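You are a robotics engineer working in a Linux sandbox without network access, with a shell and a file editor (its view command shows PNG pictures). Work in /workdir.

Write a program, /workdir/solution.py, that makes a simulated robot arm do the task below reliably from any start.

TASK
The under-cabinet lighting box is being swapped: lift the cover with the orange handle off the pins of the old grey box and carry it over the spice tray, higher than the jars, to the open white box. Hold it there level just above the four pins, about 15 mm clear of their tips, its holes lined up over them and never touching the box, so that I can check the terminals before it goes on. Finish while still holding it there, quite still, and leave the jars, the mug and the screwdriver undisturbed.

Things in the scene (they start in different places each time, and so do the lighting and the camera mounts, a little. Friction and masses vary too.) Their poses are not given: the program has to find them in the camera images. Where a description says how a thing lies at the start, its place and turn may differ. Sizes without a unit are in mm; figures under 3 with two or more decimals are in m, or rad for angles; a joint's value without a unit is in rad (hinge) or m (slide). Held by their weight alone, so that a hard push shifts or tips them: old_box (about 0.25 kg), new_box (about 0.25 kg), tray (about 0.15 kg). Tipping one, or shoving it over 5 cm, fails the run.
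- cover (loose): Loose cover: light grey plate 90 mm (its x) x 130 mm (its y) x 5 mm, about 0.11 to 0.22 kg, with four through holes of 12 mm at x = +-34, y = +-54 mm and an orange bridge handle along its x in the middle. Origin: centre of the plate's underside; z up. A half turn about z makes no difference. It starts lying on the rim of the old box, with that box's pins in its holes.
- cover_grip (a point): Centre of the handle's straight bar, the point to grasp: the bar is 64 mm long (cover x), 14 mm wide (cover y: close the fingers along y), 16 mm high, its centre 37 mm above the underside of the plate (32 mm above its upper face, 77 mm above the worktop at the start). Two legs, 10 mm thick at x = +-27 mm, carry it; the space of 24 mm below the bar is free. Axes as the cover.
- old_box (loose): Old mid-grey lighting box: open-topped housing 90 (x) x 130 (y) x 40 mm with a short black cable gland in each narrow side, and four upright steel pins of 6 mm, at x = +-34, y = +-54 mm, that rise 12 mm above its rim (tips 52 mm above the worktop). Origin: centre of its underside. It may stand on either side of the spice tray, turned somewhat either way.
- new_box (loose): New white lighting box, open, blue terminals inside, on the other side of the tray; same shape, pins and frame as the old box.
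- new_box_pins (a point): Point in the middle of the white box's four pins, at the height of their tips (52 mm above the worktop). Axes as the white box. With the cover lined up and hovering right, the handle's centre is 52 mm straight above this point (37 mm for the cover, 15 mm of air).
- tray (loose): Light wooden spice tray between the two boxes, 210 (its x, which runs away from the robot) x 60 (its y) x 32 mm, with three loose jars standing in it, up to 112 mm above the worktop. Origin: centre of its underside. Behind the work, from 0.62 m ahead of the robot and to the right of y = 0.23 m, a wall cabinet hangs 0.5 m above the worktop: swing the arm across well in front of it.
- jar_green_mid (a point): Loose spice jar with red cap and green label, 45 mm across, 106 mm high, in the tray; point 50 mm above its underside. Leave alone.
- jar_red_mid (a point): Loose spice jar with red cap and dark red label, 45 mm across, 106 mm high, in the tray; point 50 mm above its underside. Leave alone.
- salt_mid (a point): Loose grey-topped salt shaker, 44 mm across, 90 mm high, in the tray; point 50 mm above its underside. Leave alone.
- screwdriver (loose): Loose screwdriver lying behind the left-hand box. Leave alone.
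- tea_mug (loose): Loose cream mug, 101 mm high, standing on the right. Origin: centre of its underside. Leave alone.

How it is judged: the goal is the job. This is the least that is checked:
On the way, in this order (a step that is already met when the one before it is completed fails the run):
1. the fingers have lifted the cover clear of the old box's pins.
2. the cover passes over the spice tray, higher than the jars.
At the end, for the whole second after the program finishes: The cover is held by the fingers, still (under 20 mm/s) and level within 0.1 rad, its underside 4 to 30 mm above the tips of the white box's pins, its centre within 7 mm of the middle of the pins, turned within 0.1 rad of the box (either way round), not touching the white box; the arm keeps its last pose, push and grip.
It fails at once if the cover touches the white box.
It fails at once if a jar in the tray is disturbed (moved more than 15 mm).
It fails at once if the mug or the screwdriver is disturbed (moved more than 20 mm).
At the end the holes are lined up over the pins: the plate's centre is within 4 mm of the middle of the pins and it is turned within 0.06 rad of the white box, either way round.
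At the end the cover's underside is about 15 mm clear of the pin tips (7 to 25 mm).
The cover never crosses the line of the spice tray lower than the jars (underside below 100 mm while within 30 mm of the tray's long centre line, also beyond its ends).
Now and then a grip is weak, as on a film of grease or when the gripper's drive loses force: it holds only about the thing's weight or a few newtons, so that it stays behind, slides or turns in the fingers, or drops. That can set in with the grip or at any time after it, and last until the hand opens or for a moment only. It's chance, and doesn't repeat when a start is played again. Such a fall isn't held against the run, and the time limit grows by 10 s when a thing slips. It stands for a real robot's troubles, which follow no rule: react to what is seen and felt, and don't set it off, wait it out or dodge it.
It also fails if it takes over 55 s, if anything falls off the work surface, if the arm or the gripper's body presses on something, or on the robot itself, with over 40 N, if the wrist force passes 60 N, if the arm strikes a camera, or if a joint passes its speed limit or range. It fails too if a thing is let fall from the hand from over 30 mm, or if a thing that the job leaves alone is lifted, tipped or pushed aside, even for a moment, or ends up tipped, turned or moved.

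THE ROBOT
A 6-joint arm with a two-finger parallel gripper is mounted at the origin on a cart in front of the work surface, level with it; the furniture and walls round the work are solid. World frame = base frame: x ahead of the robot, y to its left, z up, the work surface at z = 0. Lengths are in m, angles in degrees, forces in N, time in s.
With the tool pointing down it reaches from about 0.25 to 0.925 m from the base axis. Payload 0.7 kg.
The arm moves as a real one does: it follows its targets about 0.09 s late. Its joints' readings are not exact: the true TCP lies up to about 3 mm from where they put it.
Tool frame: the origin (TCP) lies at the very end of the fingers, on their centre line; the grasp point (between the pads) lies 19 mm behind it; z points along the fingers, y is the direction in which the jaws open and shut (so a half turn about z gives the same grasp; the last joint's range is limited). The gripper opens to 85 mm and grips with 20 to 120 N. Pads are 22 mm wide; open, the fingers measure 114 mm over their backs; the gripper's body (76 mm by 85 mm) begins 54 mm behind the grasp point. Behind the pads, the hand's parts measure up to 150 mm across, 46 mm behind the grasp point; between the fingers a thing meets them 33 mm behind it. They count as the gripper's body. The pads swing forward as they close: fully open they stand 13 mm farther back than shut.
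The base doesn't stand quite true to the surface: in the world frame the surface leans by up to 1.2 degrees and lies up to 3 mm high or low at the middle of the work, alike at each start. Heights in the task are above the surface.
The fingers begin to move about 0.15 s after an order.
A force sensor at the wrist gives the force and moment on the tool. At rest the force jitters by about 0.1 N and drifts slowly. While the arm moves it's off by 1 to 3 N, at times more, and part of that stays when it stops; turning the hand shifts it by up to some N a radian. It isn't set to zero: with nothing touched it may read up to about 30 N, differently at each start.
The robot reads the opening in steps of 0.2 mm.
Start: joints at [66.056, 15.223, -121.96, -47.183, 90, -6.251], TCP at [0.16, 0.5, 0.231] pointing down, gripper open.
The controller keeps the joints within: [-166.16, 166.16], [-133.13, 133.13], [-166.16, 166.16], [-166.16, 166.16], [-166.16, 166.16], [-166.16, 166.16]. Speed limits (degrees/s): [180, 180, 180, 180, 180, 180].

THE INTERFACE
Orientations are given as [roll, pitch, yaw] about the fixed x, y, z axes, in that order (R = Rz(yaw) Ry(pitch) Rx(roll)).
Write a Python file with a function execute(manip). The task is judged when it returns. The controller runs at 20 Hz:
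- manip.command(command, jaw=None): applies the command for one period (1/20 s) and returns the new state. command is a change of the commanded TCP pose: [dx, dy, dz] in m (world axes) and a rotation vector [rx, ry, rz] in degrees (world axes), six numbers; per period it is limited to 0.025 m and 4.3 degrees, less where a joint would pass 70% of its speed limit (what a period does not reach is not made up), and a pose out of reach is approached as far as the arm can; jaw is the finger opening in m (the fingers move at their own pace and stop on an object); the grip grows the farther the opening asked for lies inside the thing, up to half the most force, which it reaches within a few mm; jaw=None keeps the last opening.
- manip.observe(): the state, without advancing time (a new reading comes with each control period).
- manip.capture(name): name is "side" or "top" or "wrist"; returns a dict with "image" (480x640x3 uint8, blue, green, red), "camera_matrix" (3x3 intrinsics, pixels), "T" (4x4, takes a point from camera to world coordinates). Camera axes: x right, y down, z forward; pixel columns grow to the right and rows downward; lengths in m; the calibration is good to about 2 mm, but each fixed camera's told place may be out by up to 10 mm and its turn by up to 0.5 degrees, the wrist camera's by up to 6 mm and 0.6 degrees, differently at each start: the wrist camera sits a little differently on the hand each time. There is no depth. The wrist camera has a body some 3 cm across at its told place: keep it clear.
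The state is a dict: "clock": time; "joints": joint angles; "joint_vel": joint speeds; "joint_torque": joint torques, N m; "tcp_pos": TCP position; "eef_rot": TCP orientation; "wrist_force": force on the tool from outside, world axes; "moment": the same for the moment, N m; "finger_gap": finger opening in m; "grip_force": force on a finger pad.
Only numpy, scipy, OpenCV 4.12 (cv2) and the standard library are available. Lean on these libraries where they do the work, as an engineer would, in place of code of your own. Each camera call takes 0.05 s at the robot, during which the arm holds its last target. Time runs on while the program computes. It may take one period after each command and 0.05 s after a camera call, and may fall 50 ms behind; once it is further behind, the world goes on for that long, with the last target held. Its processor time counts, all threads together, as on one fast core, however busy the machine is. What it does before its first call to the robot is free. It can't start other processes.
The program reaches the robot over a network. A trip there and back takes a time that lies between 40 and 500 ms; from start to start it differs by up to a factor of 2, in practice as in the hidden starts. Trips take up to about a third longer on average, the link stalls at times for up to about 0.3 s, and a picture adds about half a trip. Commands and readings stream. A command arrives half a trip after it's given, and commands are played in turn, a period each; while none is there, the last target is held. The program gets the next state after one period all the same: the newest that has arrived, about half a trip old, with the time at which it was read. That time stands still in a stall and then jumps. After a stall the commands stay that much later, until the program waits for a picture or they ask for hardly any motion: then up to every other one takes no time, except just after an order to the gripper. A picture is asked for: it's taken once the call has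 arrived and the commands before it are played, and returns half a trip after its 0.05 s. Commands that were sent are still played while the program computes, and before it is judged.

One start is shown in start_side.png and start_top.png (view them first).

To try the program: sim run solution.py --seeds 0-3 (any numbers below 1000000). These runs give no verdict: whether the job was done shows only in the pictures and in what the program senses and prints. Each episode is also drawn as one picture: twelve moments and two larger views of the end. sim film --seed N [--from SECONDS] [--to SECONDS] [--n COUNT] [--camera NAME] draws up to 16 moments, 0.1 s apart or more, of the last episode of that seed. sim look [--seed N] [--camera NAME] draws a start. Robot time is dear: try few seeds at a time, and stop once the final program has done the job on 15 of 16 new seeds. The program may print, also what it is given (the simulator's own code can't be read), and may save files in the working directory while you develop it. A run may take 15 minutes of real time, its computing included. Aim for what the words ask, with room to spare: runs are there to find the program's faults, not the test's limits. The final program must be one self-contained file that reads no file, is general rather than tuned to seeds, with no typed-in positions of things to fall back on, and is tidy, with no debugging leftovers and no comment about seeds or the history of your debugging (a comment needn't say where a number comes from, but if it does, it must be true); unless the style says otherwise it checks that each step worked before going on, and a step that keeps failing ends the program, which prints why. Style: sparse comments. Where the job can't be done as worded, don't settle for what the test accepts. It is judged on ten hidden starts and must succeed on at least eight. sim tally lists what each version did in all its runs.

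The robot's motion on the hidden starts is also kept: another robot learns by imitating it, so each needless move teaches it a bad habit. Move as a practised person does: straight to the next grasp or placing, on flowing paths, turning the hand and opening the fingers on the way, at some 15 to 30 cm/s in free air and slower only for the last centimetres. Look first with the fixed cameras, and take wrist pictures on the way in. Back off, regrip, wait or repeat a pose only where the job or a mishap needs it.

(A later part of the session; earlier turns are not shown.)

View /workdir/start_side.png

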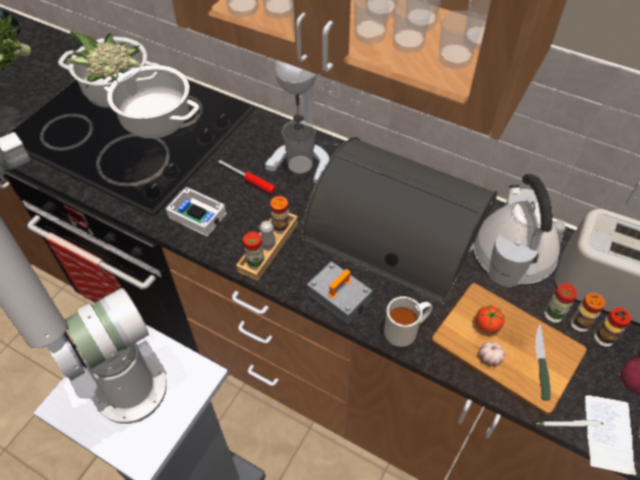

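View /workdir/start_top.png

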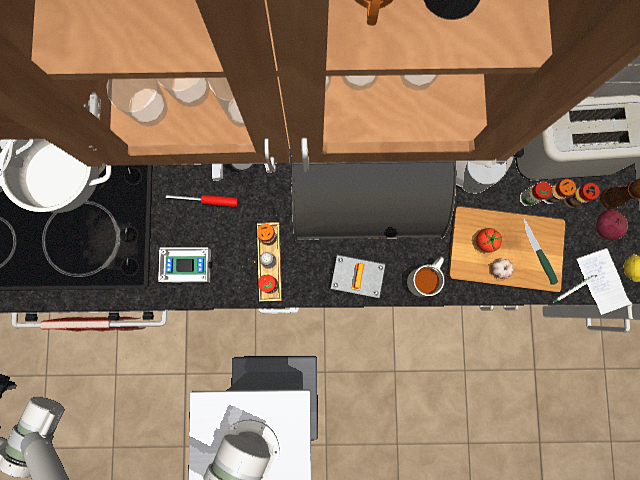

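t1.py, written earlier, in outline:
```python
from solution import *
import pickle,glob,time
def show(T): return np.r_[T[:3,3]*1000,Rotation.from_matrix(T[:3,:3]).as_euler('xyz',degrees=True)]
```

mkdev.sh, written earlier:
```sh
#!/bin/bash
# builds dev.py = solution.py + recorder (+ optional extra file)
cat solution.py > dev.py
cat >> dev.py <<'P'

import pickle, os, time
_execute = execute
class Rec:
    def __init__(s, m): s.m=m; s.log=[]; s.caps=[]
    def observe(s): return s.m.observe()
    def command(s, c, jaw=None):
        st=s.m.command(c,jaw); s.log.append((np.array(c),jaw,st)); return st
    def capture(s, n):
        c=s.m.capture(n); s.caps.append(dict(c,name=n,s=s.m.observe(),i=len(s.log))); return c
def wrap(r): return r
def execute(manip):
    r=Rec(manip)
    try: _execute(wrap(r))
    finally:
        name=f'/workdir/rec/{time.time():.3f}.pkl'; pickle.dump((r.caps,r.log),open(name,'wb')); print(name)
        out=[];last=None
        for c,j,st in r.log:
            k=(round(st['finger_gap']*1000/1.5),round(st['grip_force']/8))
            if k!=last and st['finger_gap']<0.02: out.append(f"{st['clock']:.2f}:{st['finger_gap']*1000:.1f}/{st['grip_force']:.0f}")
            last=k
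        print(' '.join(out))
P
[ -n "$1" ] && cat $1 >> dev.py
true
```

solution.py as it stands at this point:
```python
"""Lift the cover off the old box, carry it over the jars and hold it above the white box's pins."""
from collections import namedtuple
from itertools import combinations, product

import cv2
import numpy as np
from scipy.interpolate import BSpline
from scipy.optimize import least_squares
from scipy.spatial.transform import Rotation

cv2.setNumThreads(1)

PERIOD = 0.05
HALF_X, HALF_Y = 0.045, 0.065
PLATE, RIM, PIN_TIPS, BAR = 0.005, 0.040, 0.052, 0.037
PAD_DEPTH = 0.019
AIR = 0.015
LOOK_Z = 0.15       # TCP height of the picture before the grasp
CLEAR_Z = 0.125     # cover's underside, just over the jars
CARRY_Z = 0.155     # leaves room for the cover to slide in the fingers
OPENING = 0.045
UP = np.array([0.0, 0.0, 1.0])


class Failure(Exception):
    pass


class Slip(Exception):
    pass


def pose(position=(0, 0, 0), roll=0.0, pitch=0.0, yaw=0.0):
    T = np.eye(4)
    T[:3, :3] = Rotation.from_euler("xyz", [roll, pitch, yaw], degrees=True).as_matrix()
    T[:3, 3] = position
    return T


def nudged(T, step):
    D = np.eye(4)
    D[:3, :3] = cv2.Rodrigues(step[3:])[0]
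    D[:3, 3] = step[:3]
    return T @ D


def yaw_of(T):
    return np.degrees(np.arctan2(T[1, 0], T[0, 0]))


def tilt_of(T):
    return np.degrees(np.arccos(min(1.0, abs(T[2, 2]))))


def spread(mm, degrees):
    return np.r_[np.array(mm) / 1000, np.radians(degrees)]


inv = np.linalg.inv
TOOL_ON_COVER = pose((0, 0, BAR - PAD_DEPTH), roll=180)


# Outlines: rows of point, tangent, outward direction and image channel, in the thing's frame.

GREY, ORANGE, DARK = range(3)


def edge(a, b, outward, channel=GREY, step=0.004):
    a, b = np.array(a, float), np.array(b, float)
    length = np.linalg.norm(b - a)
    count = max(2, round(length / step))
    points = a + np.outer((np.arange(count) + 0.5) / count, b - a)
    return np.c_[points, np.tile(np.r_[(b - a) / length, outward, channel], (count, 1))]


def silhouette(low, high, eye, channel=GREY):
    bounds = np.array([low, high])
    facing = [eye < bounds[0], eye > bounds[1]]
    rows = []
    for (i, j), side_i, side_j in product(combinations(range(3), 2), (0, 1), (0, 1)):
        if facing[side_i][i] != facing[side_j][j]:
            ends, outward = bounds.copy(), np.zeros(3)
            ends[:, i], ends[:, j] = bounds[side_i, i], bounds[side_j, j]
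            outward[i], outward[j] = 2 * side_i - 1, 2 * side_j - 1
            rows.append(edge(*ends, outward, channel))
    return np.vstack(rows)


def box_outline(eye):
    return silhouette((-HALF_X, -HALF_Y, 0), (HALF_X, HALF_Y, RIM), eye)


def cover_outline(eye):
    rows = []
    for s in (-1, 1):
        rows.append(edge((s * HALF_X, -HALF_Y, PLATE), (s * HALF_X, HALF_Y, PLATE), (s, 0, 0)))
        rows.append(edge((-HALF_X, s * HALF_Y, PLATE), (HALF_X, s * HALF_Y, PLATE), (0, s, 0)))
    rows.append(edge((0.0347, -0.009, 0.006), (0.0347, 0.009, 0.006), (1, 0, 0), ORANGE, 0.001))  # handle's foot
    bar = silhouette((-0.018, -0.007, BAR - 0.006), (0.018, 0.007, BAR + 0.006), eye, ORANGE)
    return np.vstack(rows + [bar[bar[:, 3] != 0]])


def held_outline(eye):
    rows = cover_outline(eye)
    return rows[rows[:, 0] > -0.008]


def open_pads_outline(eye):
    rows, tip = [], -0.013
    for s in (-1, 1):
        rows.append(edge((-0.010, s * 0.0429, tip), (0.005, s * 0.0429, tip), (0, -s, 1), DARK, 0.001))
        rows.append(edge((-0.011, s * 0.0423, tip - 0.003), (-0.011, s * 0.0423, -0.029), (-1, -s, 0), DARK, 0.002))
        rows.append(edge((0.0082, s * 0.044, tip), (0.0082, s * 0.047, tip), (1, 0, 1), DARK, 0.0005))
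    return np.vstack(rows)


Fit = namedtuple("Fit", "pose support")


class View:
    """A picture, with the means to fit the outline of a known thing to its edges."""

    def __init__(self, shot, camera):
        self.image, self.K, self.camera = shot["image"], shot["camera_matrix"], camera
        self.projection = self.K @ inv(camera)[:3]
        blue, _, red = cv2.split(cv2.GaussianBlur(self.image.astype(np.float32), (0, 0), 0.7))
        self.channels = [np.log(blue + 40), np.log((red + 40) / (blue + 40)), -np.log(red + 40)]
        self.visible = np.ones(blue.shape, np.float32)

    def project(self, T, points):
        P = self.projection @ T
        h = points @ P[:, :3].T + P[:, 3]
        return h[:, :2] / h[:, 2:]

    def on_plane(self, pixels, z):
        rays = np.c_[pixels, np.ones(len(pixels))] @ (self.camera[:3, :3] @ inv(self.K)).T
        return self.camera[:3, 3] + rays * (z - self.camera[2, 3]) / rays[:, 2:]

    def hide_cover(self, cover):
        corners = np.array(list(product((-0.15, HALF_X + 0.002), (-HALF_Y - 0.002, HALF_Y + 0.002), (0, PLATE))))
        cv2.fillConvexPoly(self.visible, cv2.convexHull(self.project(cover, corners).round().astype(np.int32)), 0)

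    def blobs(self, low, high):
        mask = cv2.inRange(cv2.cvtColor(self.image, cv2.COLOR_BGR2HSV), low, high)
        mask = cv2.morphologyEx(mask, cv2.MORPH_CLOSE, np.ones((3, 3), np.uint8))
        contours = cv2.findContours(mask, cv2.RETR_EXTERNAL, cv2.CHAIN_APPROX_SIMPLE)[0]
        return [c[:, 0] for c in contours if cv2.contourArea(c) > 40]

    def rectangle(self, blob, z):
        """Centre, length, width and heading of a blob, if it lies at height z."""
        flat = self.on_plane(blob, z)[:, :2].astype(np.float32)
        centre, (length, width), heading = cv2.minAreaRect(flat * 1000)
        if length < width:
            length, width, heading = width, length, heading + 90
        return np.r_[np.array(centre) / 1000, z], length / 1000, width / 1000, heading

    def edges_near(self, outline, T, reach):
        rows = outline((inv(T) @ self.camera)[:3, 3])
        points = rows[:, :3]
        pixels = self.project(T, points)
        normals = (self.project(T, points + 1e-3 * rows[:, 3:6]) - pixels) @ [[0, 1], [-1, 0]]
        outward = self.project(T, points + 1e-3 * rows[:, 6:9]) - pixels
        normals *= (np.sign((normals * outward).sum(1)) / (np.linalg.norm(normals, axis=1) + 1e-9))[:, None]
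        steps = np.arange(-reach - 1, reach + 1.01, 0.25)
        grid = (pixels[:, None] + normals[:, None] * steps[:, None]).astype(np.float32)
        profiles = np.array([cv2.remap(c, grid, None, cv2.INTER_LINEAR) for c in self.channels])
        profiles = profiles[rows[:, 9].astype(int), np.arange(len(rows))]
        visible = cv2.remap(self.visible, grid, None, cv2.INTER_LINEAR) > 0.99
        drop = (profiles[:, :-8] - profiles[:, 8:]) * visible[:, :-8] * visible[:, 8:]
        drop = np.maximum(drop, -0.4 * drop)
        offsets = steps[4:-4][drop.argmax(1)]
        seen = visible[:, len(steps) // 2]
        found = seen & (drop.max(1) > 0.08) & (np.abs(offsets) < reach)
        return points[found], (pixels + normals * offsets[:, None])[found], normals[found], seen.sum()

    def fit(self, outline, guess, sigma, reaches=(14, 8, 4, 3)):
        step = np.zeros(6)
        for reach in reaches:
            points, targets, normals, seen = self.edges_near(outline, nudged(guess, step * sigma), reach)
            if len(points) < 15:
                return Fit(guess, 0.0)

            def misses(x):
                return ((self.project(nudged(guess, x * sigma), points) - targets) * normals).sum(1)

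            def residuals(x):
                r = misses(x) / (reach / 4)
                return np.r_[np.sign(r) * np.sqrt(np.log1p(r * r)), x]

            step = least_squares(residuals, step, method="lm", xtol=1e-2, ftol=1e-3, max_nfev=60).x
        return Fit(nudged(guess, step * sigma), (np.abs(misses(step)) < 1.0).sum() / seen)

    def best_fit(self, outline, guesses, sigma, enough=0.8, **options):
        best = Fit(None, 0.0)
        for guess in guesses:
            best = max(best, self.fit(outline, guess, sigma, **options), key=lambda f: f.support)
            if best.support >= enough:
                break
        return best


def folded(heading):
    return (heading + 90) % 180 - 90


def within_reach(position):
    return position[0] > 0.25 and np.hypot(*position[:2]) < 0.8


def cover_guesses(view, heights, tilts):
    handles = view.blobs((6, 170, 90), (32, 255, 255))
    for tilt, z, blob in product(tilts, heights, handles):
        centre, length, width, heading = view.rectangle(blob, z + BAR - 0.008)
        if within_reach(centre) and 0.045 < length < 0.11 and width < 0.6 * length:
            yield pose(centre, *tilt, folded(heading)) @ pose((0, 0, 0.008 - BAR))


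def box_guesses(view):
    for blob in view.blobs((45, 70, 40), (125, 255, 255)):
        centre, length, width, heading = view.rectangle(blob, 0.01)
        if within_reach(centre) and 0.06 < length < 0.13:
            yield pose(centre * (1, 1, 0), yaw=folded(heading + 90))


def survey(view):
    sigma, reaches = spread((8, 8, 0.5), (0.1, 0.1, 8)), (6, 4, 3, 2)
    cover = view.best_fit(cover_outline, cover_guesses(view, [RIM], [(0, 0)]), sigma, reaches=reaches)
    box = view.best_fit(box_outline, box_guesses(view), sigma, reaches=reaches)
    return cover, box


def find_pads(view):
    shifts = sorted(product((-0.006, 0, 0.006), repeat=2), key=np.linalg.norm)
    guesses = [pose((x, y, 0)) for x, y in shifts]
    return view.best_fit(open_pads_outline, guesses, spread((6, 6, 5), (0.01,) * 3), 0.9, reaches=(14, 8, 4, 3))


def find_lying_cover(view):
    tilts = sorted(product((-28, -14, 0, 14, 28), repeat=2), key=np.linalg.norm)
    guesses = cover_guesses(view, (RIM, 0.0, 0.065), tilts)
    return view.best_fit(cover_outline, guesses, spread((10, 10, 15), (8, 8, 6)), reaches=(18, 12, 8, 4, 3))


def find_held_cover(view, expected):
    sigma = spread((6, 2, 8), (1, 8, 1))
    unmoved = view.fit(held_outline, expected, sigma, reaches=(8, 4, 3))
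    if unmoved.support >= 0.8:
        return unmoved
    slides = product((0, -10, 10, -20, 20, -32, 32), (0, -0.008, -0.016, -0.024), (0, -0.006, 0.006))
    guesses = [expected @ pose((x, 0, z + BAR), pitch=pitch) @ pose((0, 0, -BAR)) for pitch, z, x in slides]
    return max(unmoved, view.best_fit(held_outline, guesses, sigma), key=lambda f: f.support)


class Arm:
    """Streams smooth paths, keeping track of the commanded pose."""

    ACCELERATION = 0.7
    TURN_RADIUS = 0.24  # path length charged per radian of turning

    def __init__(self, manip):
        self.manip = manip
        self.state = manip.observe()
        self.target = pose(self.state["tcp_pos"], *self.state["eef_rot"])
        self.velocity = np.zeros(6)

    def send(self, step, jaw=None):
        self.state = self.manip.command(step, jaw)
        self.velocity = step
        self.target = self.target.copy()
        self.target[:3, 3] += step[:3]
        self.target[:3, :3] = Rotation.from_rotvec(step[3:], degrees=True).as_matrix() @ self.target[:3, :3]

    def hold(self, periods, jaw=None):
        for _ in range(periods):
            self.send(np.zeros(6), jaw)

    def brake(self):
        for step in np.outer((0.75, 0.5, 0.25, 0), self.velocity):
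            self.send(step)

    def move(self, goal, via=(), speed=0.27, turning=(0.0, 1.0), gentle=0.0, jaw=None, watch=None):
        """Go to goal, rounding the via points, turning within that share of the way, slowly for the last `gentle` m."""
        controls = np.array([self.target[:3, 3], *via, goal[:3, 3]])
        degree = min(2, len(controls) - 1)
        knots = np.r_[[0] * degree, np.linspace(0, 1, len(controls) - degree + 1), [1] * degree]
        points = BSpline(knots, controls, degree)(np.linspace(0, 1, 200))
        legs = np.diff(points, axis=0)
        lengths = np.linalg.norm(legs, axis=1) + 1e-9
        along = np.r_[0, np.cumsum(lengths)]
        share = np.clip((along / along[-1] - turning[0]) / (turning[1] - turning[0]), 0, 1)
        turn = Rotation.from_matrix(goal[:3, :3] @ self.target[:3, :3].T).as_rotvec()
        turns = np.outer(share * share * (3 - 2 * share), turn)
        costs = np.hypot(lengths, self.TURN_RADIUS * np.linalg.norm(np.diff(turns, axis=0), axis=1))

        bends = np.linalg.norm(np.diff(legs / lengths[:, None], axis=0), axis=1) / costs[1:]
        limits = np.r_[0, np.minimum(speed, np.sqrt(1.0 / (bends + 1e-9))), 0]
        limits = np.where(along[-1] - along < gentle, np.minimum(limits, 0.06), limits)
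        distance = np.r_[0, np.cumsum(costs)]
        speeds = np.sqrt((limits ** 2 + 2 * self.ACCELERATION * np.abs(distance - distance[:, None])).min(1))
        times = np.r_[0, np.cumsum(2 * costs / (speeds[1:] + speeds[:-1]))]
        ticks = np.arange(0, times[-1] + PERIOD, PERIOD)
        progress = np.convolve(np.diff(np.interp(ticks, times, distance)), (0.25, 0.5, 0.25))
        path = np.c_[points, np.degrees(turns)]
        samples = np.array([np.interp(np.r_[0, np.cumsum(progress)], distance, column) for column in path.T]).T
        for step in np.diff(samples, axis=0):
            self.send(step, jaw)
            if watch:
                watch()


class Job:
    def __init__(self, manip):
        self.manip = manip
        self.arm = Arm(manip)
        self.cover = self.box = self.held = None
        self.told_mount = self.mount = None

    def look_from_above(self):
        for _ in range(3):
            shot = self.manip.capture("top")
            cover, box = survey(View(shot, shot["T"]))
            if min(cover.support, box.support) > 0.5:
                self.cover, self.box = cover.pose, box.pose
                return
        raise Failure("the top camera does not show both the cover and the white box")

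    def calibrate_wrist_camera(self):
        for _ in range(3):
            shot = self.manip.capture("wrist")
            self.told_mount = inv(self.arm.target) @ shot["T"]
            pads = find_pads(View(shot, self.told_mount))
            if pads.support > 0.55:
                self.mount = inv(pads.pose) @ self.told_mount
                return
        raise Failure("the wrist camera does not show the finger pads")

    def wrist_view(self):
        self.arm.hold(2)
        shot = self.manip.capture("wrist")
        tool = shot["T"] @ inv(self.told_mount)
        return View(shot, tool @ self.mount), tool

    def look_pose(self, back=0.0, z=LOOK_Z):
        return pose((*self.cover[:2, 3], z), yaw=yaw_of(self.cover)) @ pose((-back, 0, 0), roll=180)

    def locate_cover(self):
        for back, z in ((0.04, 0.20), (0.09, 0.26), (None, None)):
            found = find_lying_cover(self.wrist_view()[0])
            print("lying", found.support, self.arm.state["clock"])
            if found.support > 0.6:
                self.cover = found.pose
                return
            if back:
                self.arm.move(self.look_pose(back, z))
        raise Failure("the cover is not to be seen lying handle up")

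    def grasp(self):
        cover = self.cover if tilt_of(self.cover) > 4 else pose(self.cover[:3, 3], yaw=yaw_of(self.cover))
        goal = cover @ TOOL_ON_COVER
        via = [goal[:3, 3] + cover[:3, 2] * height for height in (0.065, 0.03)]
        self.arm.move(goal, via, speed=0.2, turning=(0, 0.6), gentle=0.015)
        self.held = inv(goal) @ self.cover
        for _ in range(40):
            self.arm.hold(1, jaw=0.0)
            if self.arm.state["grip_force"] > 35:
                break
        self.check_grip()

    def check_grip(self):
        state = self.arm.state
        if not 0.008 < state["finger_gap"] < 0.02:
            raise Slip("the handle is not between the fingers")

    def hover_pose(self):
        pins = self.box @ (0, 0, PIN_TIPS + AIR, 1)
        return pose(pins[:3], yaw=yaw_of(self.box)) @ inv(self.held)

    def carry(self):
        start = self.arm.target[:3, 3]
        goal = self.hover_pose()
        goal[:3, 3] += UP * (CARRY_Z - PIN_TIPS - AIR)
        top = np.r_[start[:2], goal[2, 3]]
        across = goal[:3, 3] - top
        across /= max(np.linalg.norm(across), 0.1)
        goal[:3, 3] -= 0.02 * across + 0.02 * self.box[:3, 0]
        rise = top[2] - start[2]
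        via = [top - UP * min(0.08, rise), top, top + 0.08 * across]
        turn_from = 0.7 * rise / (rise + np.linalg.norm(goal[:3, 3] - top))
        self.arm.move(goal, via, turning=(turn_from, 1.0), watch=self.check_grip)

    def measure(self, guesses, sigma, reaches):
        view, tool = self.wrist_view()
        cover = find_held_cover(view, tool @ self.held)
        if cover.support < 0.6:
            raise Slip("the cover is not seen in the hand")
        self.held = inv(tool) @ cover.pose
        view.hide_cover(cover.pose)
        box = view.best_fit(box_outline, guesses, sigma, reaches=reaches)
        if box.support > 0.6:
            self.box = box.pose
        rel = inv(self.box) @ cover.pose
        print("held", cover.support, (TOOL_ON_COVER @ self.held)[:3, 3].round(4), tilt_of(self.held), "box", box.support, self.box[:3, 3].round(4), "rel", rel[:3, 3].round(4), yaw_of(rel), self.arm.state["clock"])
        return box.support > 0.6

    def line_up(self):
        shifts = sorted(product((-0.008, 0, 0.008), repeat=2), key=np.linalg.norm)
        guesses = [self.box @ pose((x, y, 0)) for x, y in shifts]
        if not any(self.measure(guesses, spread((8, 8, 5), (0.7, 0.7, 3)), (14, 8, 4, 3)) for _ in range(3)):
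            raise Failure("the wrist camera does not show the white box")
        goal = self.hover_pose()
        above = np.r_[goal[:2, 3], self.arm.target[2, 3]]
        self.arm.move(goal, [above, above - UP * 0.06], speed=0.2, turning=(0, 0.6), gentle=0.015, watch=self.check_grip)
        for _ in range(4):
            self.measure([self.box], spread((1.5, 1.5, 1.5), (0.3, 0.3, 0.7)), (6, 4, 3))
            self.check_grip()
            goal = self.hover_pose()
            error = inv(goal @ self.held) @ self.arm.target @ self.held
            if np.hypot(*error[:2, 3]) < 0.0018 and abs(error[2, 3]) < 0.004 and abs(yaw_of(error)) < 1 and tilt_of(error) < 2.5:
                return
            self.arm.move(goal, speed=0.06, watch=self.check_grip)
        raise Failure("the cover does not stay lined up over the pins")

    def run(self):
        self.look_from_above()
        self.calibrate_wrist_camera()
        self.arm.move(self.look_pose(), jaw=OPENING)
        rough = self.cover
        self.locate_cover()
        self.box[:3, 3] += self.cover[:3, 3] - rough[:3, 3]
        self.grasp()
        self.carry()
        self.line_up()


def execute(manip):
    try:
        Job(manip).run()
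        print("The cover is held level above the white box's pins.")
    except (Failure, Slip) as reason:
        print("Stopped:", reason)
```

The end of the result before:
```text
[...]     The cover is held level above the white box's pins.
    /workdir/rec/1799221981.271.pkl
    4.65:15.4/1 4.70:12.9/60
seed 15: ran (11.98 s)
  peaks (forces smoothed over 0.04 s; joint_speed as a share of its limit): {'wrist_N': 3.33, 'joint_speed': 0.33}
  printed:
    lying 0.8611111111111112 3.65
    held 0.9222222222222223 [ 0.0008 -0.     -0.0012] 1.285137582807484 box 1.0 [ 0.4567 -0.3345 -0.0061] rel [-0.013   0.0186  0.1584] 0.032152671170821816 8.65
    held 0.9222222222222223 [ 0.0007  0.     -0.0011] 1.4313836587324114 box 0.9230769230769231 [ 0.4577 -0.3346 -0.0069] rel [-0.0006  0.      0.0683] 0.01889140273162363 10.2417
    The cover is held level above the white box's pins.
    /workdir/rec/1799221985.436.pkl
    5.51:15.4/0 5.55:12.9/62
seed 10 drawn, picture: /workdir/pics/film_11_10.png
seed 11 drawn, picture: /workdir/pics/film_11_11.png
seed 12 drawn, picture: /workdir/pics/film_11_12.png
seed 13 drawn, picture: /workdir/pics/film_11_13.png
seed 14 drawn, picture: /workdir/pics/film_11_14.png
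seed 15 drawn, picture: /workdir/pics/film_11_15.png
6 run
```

```bash
cd /workdir; cat > t5.py <<'E'
import pickle,sys,numpy as np
np.set_printoptions(precision=4,suppress=True,linewidth=200)
caps,log=pickle.load(open(sys.argv[1],'rb'))
for c,j,s in log:
    if float(sys.argv[2])<s['clock']<float(sys.argv[3]):print(round(s['clock'],2),c[:3],j,s['tcp_pos'],round(s['finger_gap']*1e3,1),round(s['grip_force'],1),s['wrist_force'].round(1),s['moment'].round(3))
E
python3 t5.py rec/1799221980.016.pkl 5.0 7.2
cat > t6.py <<'E'
from t1 import *
import sys
rows=[]
for f in sys.argv[1:]:
    caps,log=pickle.load(open(f,'rb'))
    w=[c['image'] for c in caps if c['name']=='wrist'][1:]
    w+=[w[0]*0]*(-len(w)%3)
    rows+=[np.hstack(w[i:i+3]) for i in range(0,len(w),3)]
cv2.imwrite('pics/a.png',np.vstack(rows))
E
python3 t6.py rec/1799221973.802.pkl rec/1799221968.995.pkl rec/1799221970.638.pkl
```

View /workdir/pics/a.png

View /workdir/pics/film_11_12.png

```text
5.07 [ 0.     0.    -0.003] None [ 0.4777 -0.2177  0.0886] 45.0 0.0 [ 8.  31.3 16.6] [-1.011  0.658 -0.703]
5.12 [ 0.    -0.    -0.003] None [ 0.478  -0.2178  0.089 ] 45.0 0.0 [ 7.8 31.5 17. ] [-1.019  0.64  -0.711]
5.17 [-0.      0.     -0.0029] None [ 0.4787 -0.2182  0.089 ] 45.0 0.0 [ 7.4 31.6 18.8] [-1.012  0.658 -0.708]
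5.22 [ 0.     -0.     -0.0024] None [ 0.4795 -0.2187  0.0858] 45.0 0.0 [ 8.  31.4 18.5] [-1.019  0.635 -0.708]
5.28 [ 0.      0.     -0.0012] None [ 0.479  -0.2184  0.0789] 45.0 0.0 [ 8.2 31.3 17.1] [-1.005  0.655 -0.707]
5.31 [ 0.      0.     -0.0003] None [ 0.4786 -0.2182  0.075 ] 45.0 0.0 [ 8.4 31.  17.2] [-1.014  0.659 -0.712]
5.37 [ 0.  0. -0.] None [ 0.478  -0.2178  0.0695] 45.0 0.0 [ 8.3 31.8 16.4] [-1.006  0.652 -0.706]
5.42 [0. 0. 0.] 0.0 [ 0.4778 -0.2177  0.0659] 45.0 0.0 [ 8.4 31.6 16.1] [-1.02   0.665 -0.703]
5.46 [0. 0. 0.] 0.0 [ 0.4777 -0.2177  0.0633] 45.0 0.0 [ 8.1 31.2 16.9] [-1.019  0.651 -0.705]
5.52 [0. 0. 0.] 0.0 [ 0.4776 -0.2176  0.0599] 45.0 0.0 [ 8.1 32.  17.3] [-1.022  0.654 -0.711]
5.54 [0. 0. 0.] 0.0 [ 0.4775 -0.2175  0.0586] 45.0 0.0 [ 8.  31.6 16.9] [-1.017  0.643 -0.701]
5.54 [0. 0. 0.] 0.0 [ 0.4775 -0.2175  0.0586] 45.0 0.0 [ 8.  31.6 16.9] [-1.017  0.643 -0.701]
5.54 [0. 0. 0.] 0.0 [ 0.4775 -0.2175  0.0586] 45.0 0.0 [ 8.  31.6 16.9] [-1.017  0.643 -0.701]
5.72 [0. 0. 0.] 0.0 [ 0.4772 -0.2173  0.055 ] 45.0 0.0 [ 7.8 31.6 17.6] [-1.023  0.649 -0.705]
5.76 [0. 0. 0.] 0.0 [ 0.4772 -0.2174  0.0551] 43.7 0.0 [ 7.8 31.6 17.3] [-1.018  0.647 -0.703]
5.82 [0. 0. 0.] 0.0 [ 0.4772 -0.2174  0.0551] 35.5 0.0 [ 7.7 31.5 17.4] [-1.013  0.649 -0.709]
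5.87 [0. 0. 0.] 0.0 [ 0.4772 -0.2173  0.0551] 28.1 0.0 [ 7.8 31.5 17.3] [-1.022  0.653 -0.708]
5.92 [0. 0. 0.] 0.0 [ 0.4773 -0.2173  0.0551] 20.4 0.0 [ 7.9 31.6 17.5] [-1.023  0.648 -0.706]
5.97 [0. 0. 0.] 0.0 [ 0.4774 -0.2173  0.0552] 13.3 38.6 [ 3.  34.1 32.4] [-0.554  1.349 -0.708]
6.02 [0.     0.     0.0002] None [ 0.4775 -0.2174  0.0553] 12.9 60.8 [ 7.5 32.3 19.2] [-0.86   0.766 -0.698]
6.07 [-0.      0.      0.0011] None [ 0.4775 -0.2174  0.0553] 12.9 60.6 [ 7.8 31.6 17.8] [-0.951  0.701 -0.702]
6.12 [ 0.     -0.      0.0026] None [ 0.4775 -0.2174  0.0553] 12.9 60.6 [ 7.8 31.6 17.6] [-0.957  0.695 -0.699]
6.17 [-0.      0.      0.0044] None [ 0.4775 -0.2174  0.0553] 12.9 60.6 [ 7.9 31.6 17.6] [-0.953  0.697 -0.698]
6.22 [-0.      0.      0.0061] None [ 0.4775 -0.2174  0.0553] 12.9 60.6 [ 7.8 31.6 17.7] [-0.952  0.691 -0.7  ]
6.27 [0.     0.     0.0079] None [ 0.4774 -0.2173  0.0552] 13.8 13.1 [ 8.1 31.2 16.3] [-0.999  0.619 -0.71 ]
6.32 [ 0.     -0.      0.0096] None [ 0.4773 -0.2172  0.0552] 13.8 8.9 [ 8.4 31.3 17.7] [-1.017  0.572 -0.707]
6.37 [-0.      0.      0.0114] None [ 0.4768 -0.2169  0.0551] 13.8 8.3 [ 8.6 31.3 16.3] [-1.044  0.565 -0.714]
6.4 [0.     0.     0.0127] None [ 0.4761 -0.2165  0.0555] 13.8 8.2 [ 8.  31.4 15.7] [-1.044  0.621 -0.706]
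6.47 [-0.      0.      0.0131] None [ 0.4752 -0.216   0.0597] 13.8 7.1 [ 7.8 31.2 16.4] [-1.093  0.646 -0.695]
6.52 [-0.      0.0003  0.0123] None [ 0.4746 -0.2156  0.0654] 13.8 5.9 [ 8.5 31.2 16.1] [-1.108  0.64  -0.701]
6.57 [-0.      0.0021  0.0106] None [ 0.4737 -0.2151  0.0727] 13.8 4.5 [ 7.2 31.1 15.8] [-1.093  0.655 -0.692]
6.62 [-0.      0.004   0.0085] None [ 0.4729 -0.2146  0.0816] 13.3 4.8 [ 7.4 31.7 16.1] [-1.141  0.671 -0.694]
6.67 [-0.0001  0.0059  0.0064] None [ 0.4729 -0.2146  0.0945] 4.0 0.0 [ 8.7 30.8 16.2] [-1.021  0.635 -0.703]
```

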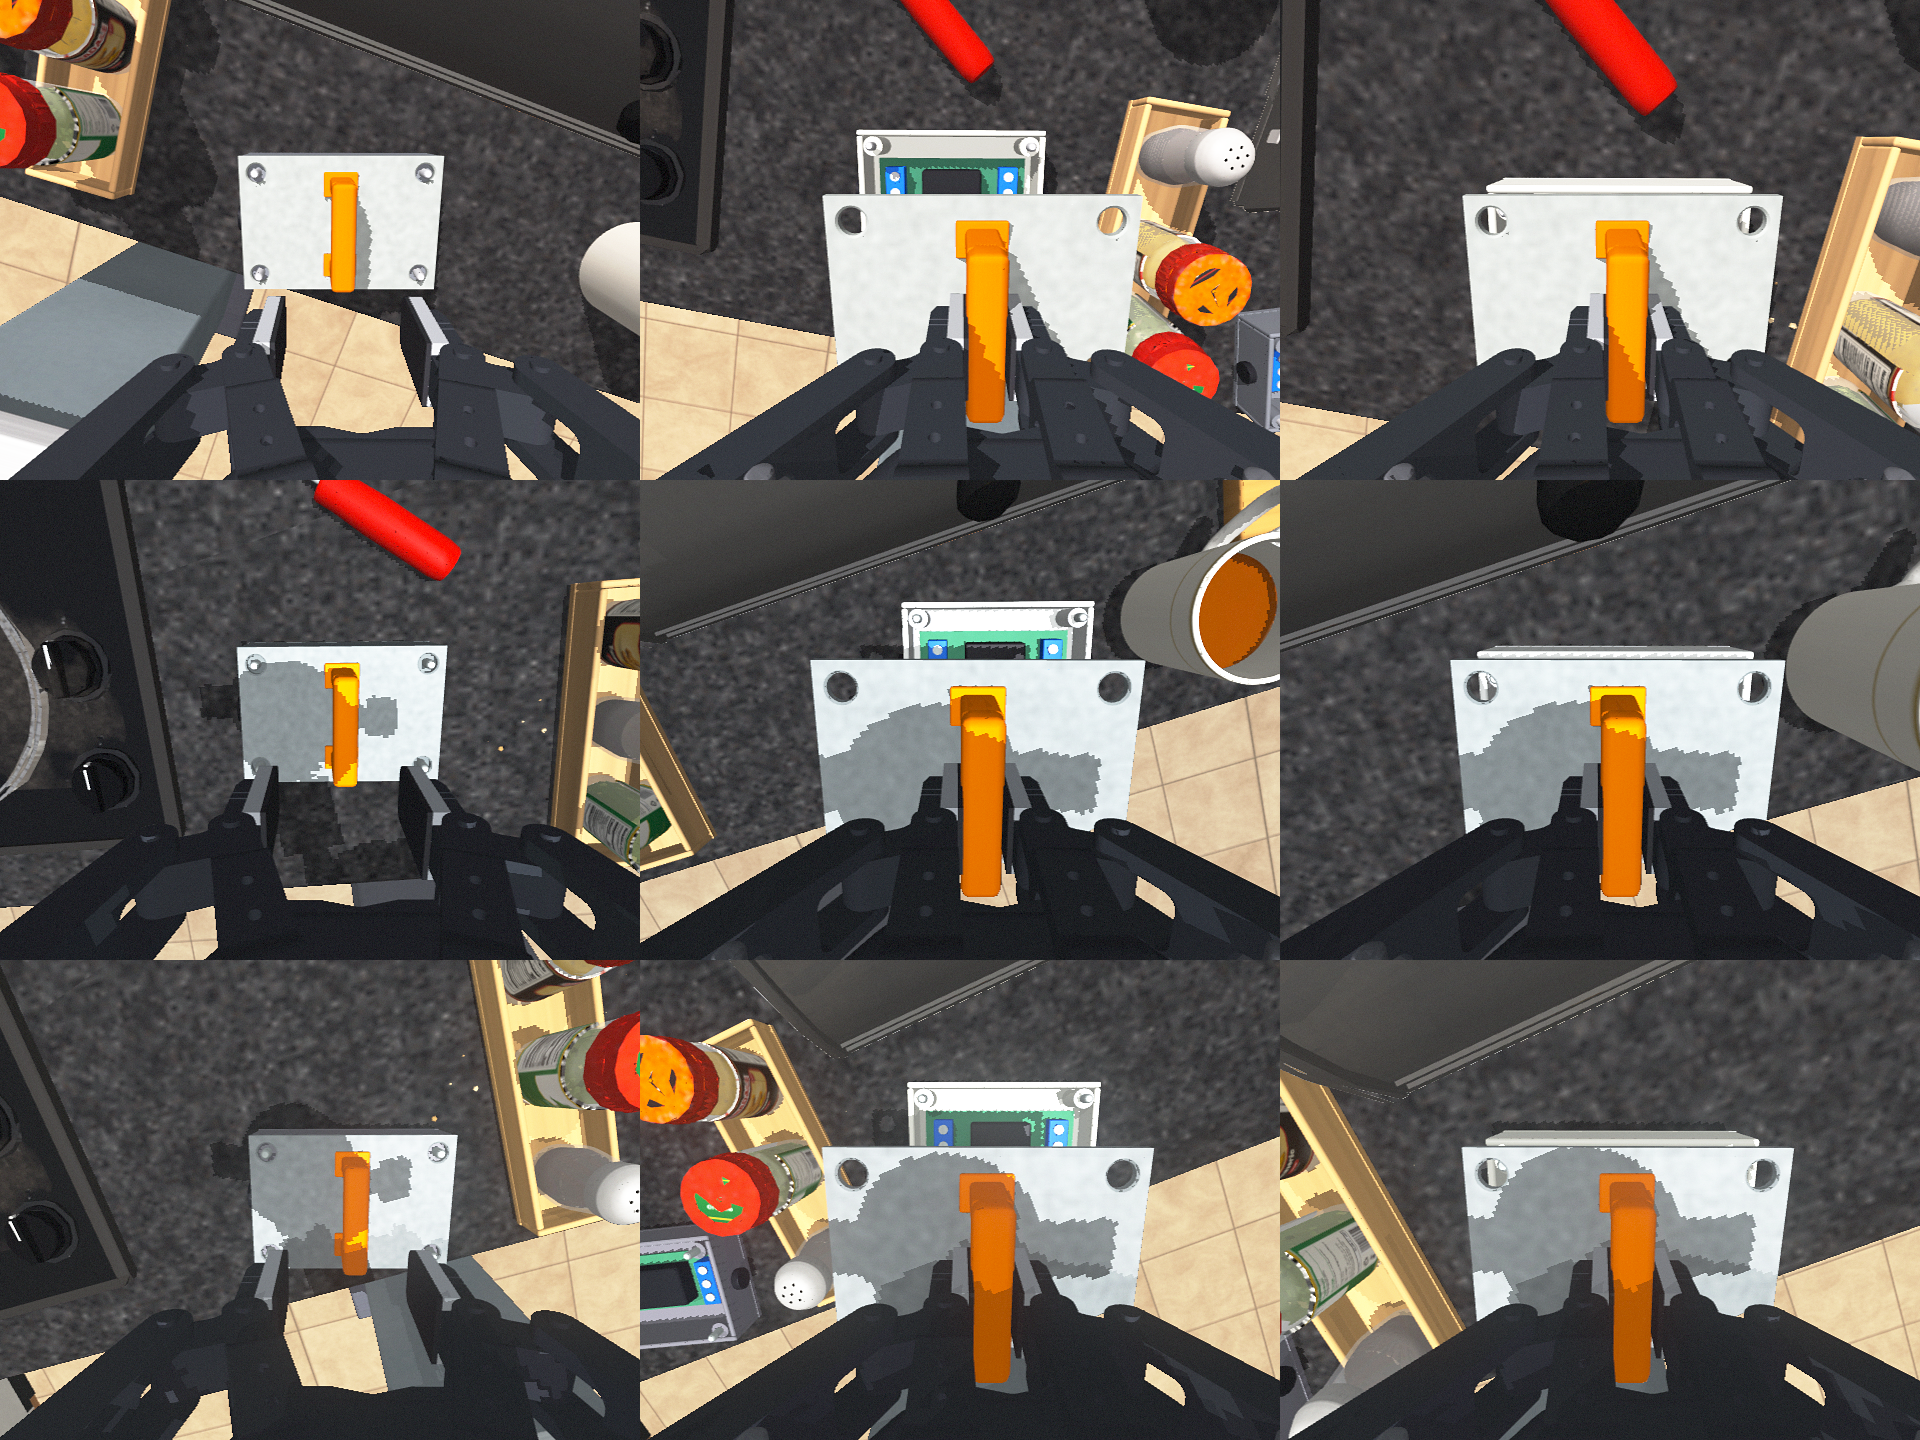

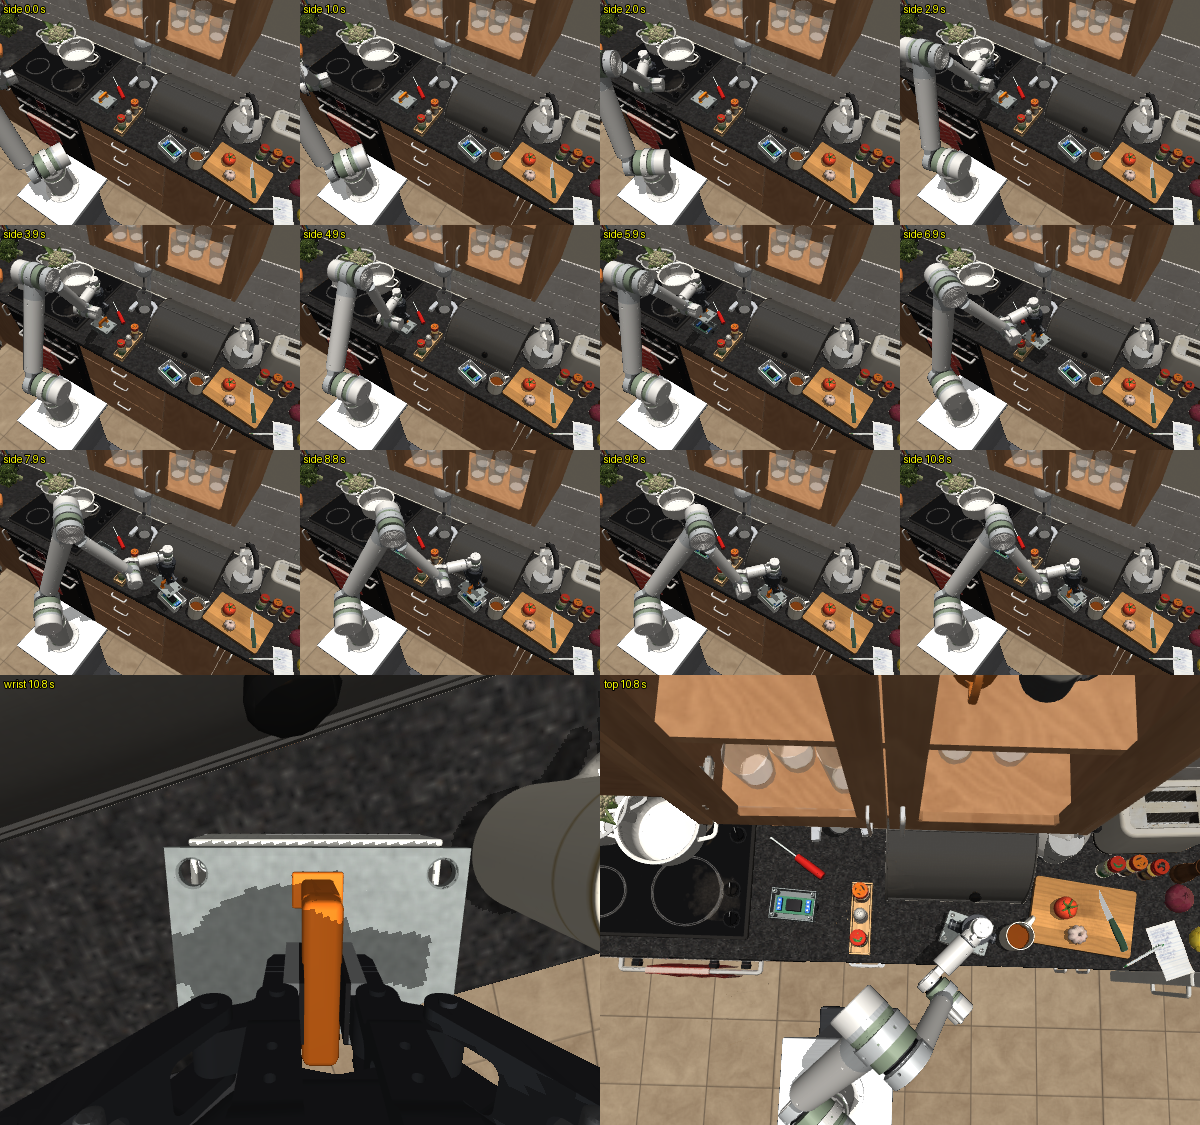

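```bash
cd /workdir; python3 - <<'E'
s=open('solution.py').read()
s=s.replace('''CLEAR_Z = 0.125     # cover's underside, just over the jars
CARRY_Z = 0.155     # leaves room for the cover to slide in the fingers
''','''CARRY_Z = 0.155     # cover's underside: clears the jars even if it slides in the fingers
''')
i=s.index("    def best_fit(");j=s.index("def folded")
s=s[:i]+'''    def best_fit(self, outline, guesses, sigma, enough=0.8, **options):
        """Try the guesses in turn, settling for less support the longer it takes."""
        best = Fit(None, 0.0)
        for tried, guess in enumerate(islice(guesses, 150)):
            best = max(best, self.fit(outline, guess, sigma, **options), key=lambda f: f.support)
            if best.support >= enough - min(0.12, 0.015 * tried):
                break
        return best


'''+s[j:]
s=s.replace("import combinations, product","import combinations, islice, product")
i=s.index("def find_held_cover");j=s.index("class Arm")
s=s[:i]+'''def find_held_cover(view, expected):
    sigma = spread((6, 2, 8), (1, 8, 1))
    unmoved = view.fit(held_outline, expected, sigma, reaches=(6, 4, 3))
    if unmoved.support >= 0.8:
        return unmoved
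    slides = product((0, -10, 10, -20, 20, -32, 32), (0, -0.006, 0.006), (0, -0.008, -0.016, -0.024))
    guesses = (expected @ pose((x, 0, z + BAR), pitch=pitch) @ pose((0, 0, -BAR)) for pitch, x, z in slides)
    return max(unmoved, view.best_fit(held_outline, guesses, sigma), key=lambda f: f.support)


def find_box(view, expected):
    shifts = sorted(product((-0.016, -0.008, 0, 0.008, 0.016), repeat=2), key=np.linalg.norm)
    guesses = (expected @ pose((x, y, 0)) for x, y in shifts)
    return view.best_fit(box_outline, guesses, spread((8, 8, 5), (0.7, 0.7, 3)), 0.9)


def track_box(view, expected):
    return view.fit(box_outline, expected, spread((1.5, 1.5, 1.5), (0.3, 0.3, 0.7)), reaches=(6, 4, 3))


def arch(start, goal, height):
    """Via points that go straight up to a height, across, and straight down."""
    first, last = np.r_[start[:2], height], np.r_[goal[:2], height]
    across = (last - first) * min(0.5, 0.08 / (np.linalg.norm(last - first) + 1e-9))
    via = []
    if height - start[2] > 0.01:
        via += [first - UP * min(0.08, 0.9 * (height - start[2])), first, first + across]
    if height - goal[2] > 0.01:
        via += [last - across, last, last - UP * min(0.08, 0.7 * (height - goal[2]))]
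    return via


'''+s[j:]
s=s.replace('''        controls = np.array([self.target[:3, 3], *via, goal[:3, 3]])
''','''        controls = [self.target[:3, 3]]
        for point in via:
            if np.linalg.norm(point - controls[-1]) > 0.004:
                controls.append(point)
        controls = np.array(controls + [goal[:3, 3]])
''')
s=s.replace('''        """Go to goal, rounding the via points, turning within that share of the way, slowly for the last `gentle` m."""''','''        """Round the via points, turn within the given share of the way, slow down for the last `gentle` m."""''')
s=s.replace('''    def send(self, step''','''    @property
    def position(self):
        return self.target[:3, 3]

    @property
    def holding(self):
        return 0.008 < self.state["finger_gap"] < 0.02

    @property
    def firm(self):
        return self.state["grip_force"] > 35

    def send(self, step''').replace("controls = [self.target[:3, 3]]","controls = [self.position]")
s=s.replace('''    def move(self, goal''','''    def close(self):
        touched = None
        for _ in range(50):
            self.hold(1, jaw=0.0)
            if touched is None and self.state["finger_gap"] < 0.02:
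                touched = self.state["clock"]
            if self.firm or (touched is not None and self.state["clock"] > touched + 0.3):
                return

    def open(self):
        for _ in range(50):
            self.hold(1, jaw=OPENING)
            if self.state["finger_gap"] > OPENING - 0.005:
                return
        raise Failure("the fingers do not open")

    def move(self, goal''')
i=s.index("    def wrist_view(")
s=s[:i]+'''    def wrist_view(self):
        self.arm.hold(2)
        shot = self.manip.capture("wrist")
        self.arm.state = self.manip.observe()
        return View(shot, shot["T"] @ inv(self.told_mount) @ self.mount)

    def go_above(self, spot, back=0.0, z=LOOK_Z):
        goal = pose((*spot[:2, 3], z), yaw=folded(yaw_of(spot))) @ pose((-back, 0, 0), roll=180)
        self.arm.move(goal, arch(self.arm.position, goal[:3, 3], z), jaw=OPENING)

    def away_from_cover(self):
        return np.linalg.norm((self.arm.position - self.cover @ (0, 0, BAR, 1)[:4] if False else self.arm.position - self.cover[:3, 3])[:2])

    def locate_cover(self):
        wider_views = [(0.04, 0.20), (0.10, 0.26)]
        spot = self.arm.target
        for _ in range(5):
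            found = find_lying_cover(self.wrist_view())
            print("lying", round(found.support, 2), found.pose is not None and (found.pose[:3, 3].round(4), round(tilt_of(found.pose), 1), round(yaw_of(found.pose), 1)), self.arm.state["clock"])
            if found.support > 0.6:
                self.cover = found.pose
                if self.away_from_cover() < 0.045:
                    return
                self.go_above(self.cover)
            elif wider_views:
                self.go_above(spot, *wider_views.pop(0))
            else:
                break
        raise Failure("the cover is not to be seen lying handle up")

    def grasp(self):
        cover = self.cover if tilt_of(self.cover) > 4 else pose(self.cover[:3, 3], yaw=yaw_of(self.cover))
        goal = cover @ TOOL_ON_COVER
        axis = cover[:3, 2]
        height = (self.arm.position - goal[:3, 3]) @ axis
        via = [goal[:3, 3] + axis * height * share for share in (0.75, 0.35)]
        self.arm.move(goal, via, speed=0.2, turning=(0, 0.6), gentle=0.015)
        self.held = inv(goal) @ self.cover
        self.arm.close()
        self.check_grip(want_firm=True)

    def check_grip(self, want_firm=False):
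        if not self.arm.holding:
            raise Slip("the handle is not between the fingers")
        if want_firm and not self.arm.firm:
            raise Slip("the grip is weak")

    def tool_for(self, centre, yaw):
        return pose(centre, yaw=yaw) @ inv(self.held)

    def carry(self):
        """Carry to just short of the white box, where the cover leaves it in sight of the wrist camera."""
        start = self.arm.position
        across = (self.box[:3, 3] - start) * (1, 1, 0)
        span = np.linalg.norm(across)
        short = 0.02 * (across / max(span, 0.1) + self.box[:3, 0])
        goal = self.tool_for((*(self.box[:3, 3] - short)[:2], CARRY_Z), yaw_of(self.box))
        rise = max(0.0, goal[2, 3] - start[2])
        # With a weak grip, turning back is the safer way only until the cover nears the jars.
        self.arm.move(goal, arch(start, goal[:3, 3], goal[2, 3]), turning=(0.7 * rise / (rise + span), 1.0),
                      watch=lambda: self.check_grip(want_firm=self.away_from_cover() < 0.06))

    def measure_held_cover(self):
        """Update the cover's pose in the hand; returns the view and whether the cover has moved."""
        for _ in range(3):
            view = self.wrist_view()
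            self.check_grip()
            tool = view.camera @ inv(self.mount)
            found = find_held_cover(view, tool @ self.held)
            print("held", round(found.support, 2), (TOOL_ON_COVER @ inv(tool) @ found.pose)[:3, 3].round(4), round(tilt_of(inv(tool) @ found.pose), 1), self.arm.state["clock"])
            if found.support > 0.6:
                change = inv(tool @ self.held) @ found.pose
                self.held = inv(tool) @ found.pose
                view.hide_cover(found.pose)
                return view, np.linalg.norm(change[:3, 3]) > 0.003 or tilt_of(change) > 3
        raise Failure("the wrist camera does not show the cover in the hand")

    def line_up(self):
        box_seen, slides = False, 0
        for _ in range(7):
            view, slid = self.measure_held_cover()
            slides = slides + 1 if slid else 0
            if slides == 3:
                raise Sliding("the cover keeps sliding in the fingers")
            box = track_box(view, self.box) if box_seen else find_box(view, self.box)
            print("box", round(box.support, 2), box.pose is not None and (inv(box.pose) @ view.camera @ inv(self.mount) @ self.held)[:3, 3].round(4))
            if box.support > 0.6:
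                self.box, box_seen = box.pose, True
            if not box_seen:
                continue
            goal = self.tool_for((self.box @ (0, 0, PIN_TIPS + AIR, 1))[:3], yaw_of(self.box))
            error = inv(goal @ self.held) @ self.arm.target @ self.held
            off = max(np.hypot(*error[:2, 3]) / 0.002, abs(error[2, 3]) / 0.004,
                      abs(yaw_of(error)) / 1.2, tilt_of(error) / 2.5)
            if off > 1:
                self.lower(goal)
            elif not slid:
                return
        raise Failure("the cover does not stay lined up" if box_seen else "the white box is not in sight")

    def lower(self, goal):
        start, firm = self.arm.position, self.arm.firm
        via = arch(start, goal[:3, 3], start[2]) if start[2] - goal[2, 3] > 0.03 else ()
        try:
            self.arm.move(goal, via, speed=0.2, turning=(0, 0.6), gentle=0.015, watch=lambda: self.check_grip(firm))
        except Slip:
            self.arm.brake()

    def put_back(self):
        goal = pose(UP * 0.004) @ self.cover @ inv(self.held)
        start, away = self.arm.position, self.away_from_cover()
        if away > 0.01 or start[2] > goal[2, 3]:
            height = max(start[2], goal[2, 3] + CARRY_Z - self.cover[2, 3]) if away > 0.12 else start[2]
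            self.arm.move(goal, arch(start, goal[:3, 3], height), speed=0.18, turning=(0, 0.6), gentle=0.03,
                          watch=self.check_grip)

    def recover(self, slip):
        """Leave the hand either holding the cover firmly or open and empty."""
        try:
            self.arm.brake()
            self.check_grip()
            self.measure_held_cover()
            if self.arm.firm and not isinstance(slip, Sliding):
                return
            self.put_back()
        except Slip:
            self.arm.brake()
        self.arm.open()

    def run(self):
        self.look_from_above()
        self.calibrate_wrist_camera()
        rough = self.cover
        self.go_above(rough)
        self.locate_cover()
        self.box[:3, 3] += self.cover[:3, 3] - rough[:3, 3]  # the top camera errs alike for both
        for _ in range(5):
            try:
                if not self.arm.holding:
                    self.grasp()
                self.carry()
                self.line_up()
                return
            except Slip as slip:
                print("Recovering:", slip)
                self.recover(slip)
                if not self.arm.holding:
                    self.locate_cover()
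        raise Failure("the cover keeps slipping")


def execute(manip):
    try:
        Job(manip).run()
        print("The cover is held level above the white box's pins.")
    except Failure as reason:
        print("Stopped:", reason)
'''
s=s.replace("(self.arm.position - self.cover @ (0, 0, BAR, 1)[:4] if False else self.arm.position - self.cover[:3, 3])[:2]","self.arm.position[:2] - self.cover[:2, 3]")
s=s.replace('''class Slip(Exception):
    pass
''','''class Slip(Exception):
    pass


class Sliding(Slip):
    pass
''')
s=s.replace('''        for step in np.outer((0.75, 0.5, 0.25, 0), self.velocity):
            self.send(step)''','''        if self.velocity.any():
            for step in np.outer((0.7, 0.4, 0.15, 0), self.velocity):
                self.send(step)''')
open('solution.py','w').write(s)
E
cat > inj.py <<'E'
MODE=open('/workdir/mode').read().strip()
class Inj:
    def __init__(s,m): s.m=m; s.z=0; s.lat=np.zeros(2); s.grip=False; s.n=0; s.fired=False; s.weak=False; s.jaw=None
    def fake(s,st): return dict(st,grip_force=9.0) if s.weak else st
    def observe(s): return s.fake(s.m.observe())
    def capture(s,n): return s.m.capture(n)
    def command(s,c,jaw=None):
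        kind,axis,at,n=MODE.split(); at=float(at)
        if jaw is not None: s.jaw=jaw
        if jaw==0.0: s.grip=True
        if jaw and jaw>0.03: s.weak=False; s.n=0
        if s.grip: s.z+=c[2]; s.lat+=c[:2]
        if s.grip and not s.fired and (s.z if axis=='z' else np.linalg.norm(s.lat))>at:
            s.fired=True
            if kind=='weak': s.weak=True
            else: s.n=int(n)
        j=s.jaw
        if s.n>0: s.n-=1; j=0.019 if kind=='drop' else 0.0145
        return s.fake(s.m.command(c,j))
def wrap(r): return Inj(r)
E
cat > seat.py <<'E'
def execute(manip):
    r=Rec(manip); j=Job(r); j.run()
    z0=j.arm.position[2]
    j.arm.move(pose((0,0,-0.021))@j.arm.target,speed=0.03); j.wrist_view()
    j.arm.hold(8); f0=j.arm.state['wrist_force'][2]
    for k in range(24):
        j.arm.send(np.array([0,0,-0.0005,0,0,0])); j.arm.hold(7)
        if j.arm.state['wrist_force'][2]-f0>4: break
    print('contact after mm',(z0-j.arm.position[2])*1000,j.arm.state['wrist_force'][2]-f0); j.wrist_view()
    name=f'/workdir/rec/seat{time.time():.3f}.pkl'; pickle.dump((r.caps,r.log),open(name,'wb')); print(name)
E
./mkdev.sh seat.py; sim run dev.py --seeds 16-17; ./mkdev.sh; sim run dev.py --seeds 10
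```

```text
seed 16: ran (18.0 s)
  peaks (forces smoothed over 0.04 s; joint_speed as a share of its limit): {'wrist_N': 7.24, 'joint_speed': 0.24}
  printed:
    lying 0.94 (array([0.5393, 0.1322, 0.0374]), np.float64(1.4), np.float64(2.1)) 3.5333
    held 0.89 [ 0.0004  0.0001 -0.0014] 1.0 8.3167
    box 0.98 [-0.0118  0.017   0.1594]
    held 0.94 [ 0.0003  0.0001 -0.0015] 0.8 9.9083
    box 0.94 [-0.0008 -0.0001  0.0696]
    contact after mm 27.00000000000001 8.96045115524734
    /workdir/rec/seat1799222149.047.pkl
seed 17: ran (17.98 s, 0.05 s of it while the program computed)
  peaks (forces smoothed over 0.04 s; joint_speed as a share of its limit): {'wrist_N': 6.45, 'joint_speed': 0.25}
  printed:
    lying 0.95 (array([ 0.4743, -0.2624,  0.0363]), np.float64(0.7), np.float64(-6.3)) 4.425
    held 0.94 [ 0.0002  0.0001 -0.0012] 1.1 8.825
    box 1.0 [-0.0213 -0.0185  0.1582]
    held 0.93 [-0.      0.0001 -0.0012] 1.3 10.3583
    box 1.0 [0.0007 0.0003 0.068 ]
    contact after mm 26.50000000000001 8.22217806958832
    /workdir/rec/seat1799222148.674.pkl
seed 16 drawn, picture: /workdir/pics/film_13_16.png
seed 17 drawn, picture: /workdir/pics/film_13_17.png
2 run
seed 10: ran (11.34 s)
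  peaks (forces smoothed over 0.04 s; joint_speed as a share of its limit): {'wrist_N': 3.7, 'joint_speed': 0.26}
  printed:
    lying 0.88 (array([ 0.4771, -0.2174,  0.0367]), np.float64(1.3), np.float64(-9.3)) 4.3167
    held 0.89 [ 0.0002  0.0003 -0.0016] 0.8 8.4833
    box 0.98 [-0.0184 -0.02    0.1576]
    held 0.84 [ 0.0001  0.0004 -0.0016] 0.8 10.0083
    box 0.98 [0.0003 0.0013 0.0696]
    The cover is held level above the white box's pins.
    /workdir/rec/1799222166.863.pkl
    5.97:13.3/39 6.02:12.9/61
seed 10 drawn, picture: /workdir/pics/film_14_10.png
1 run
```

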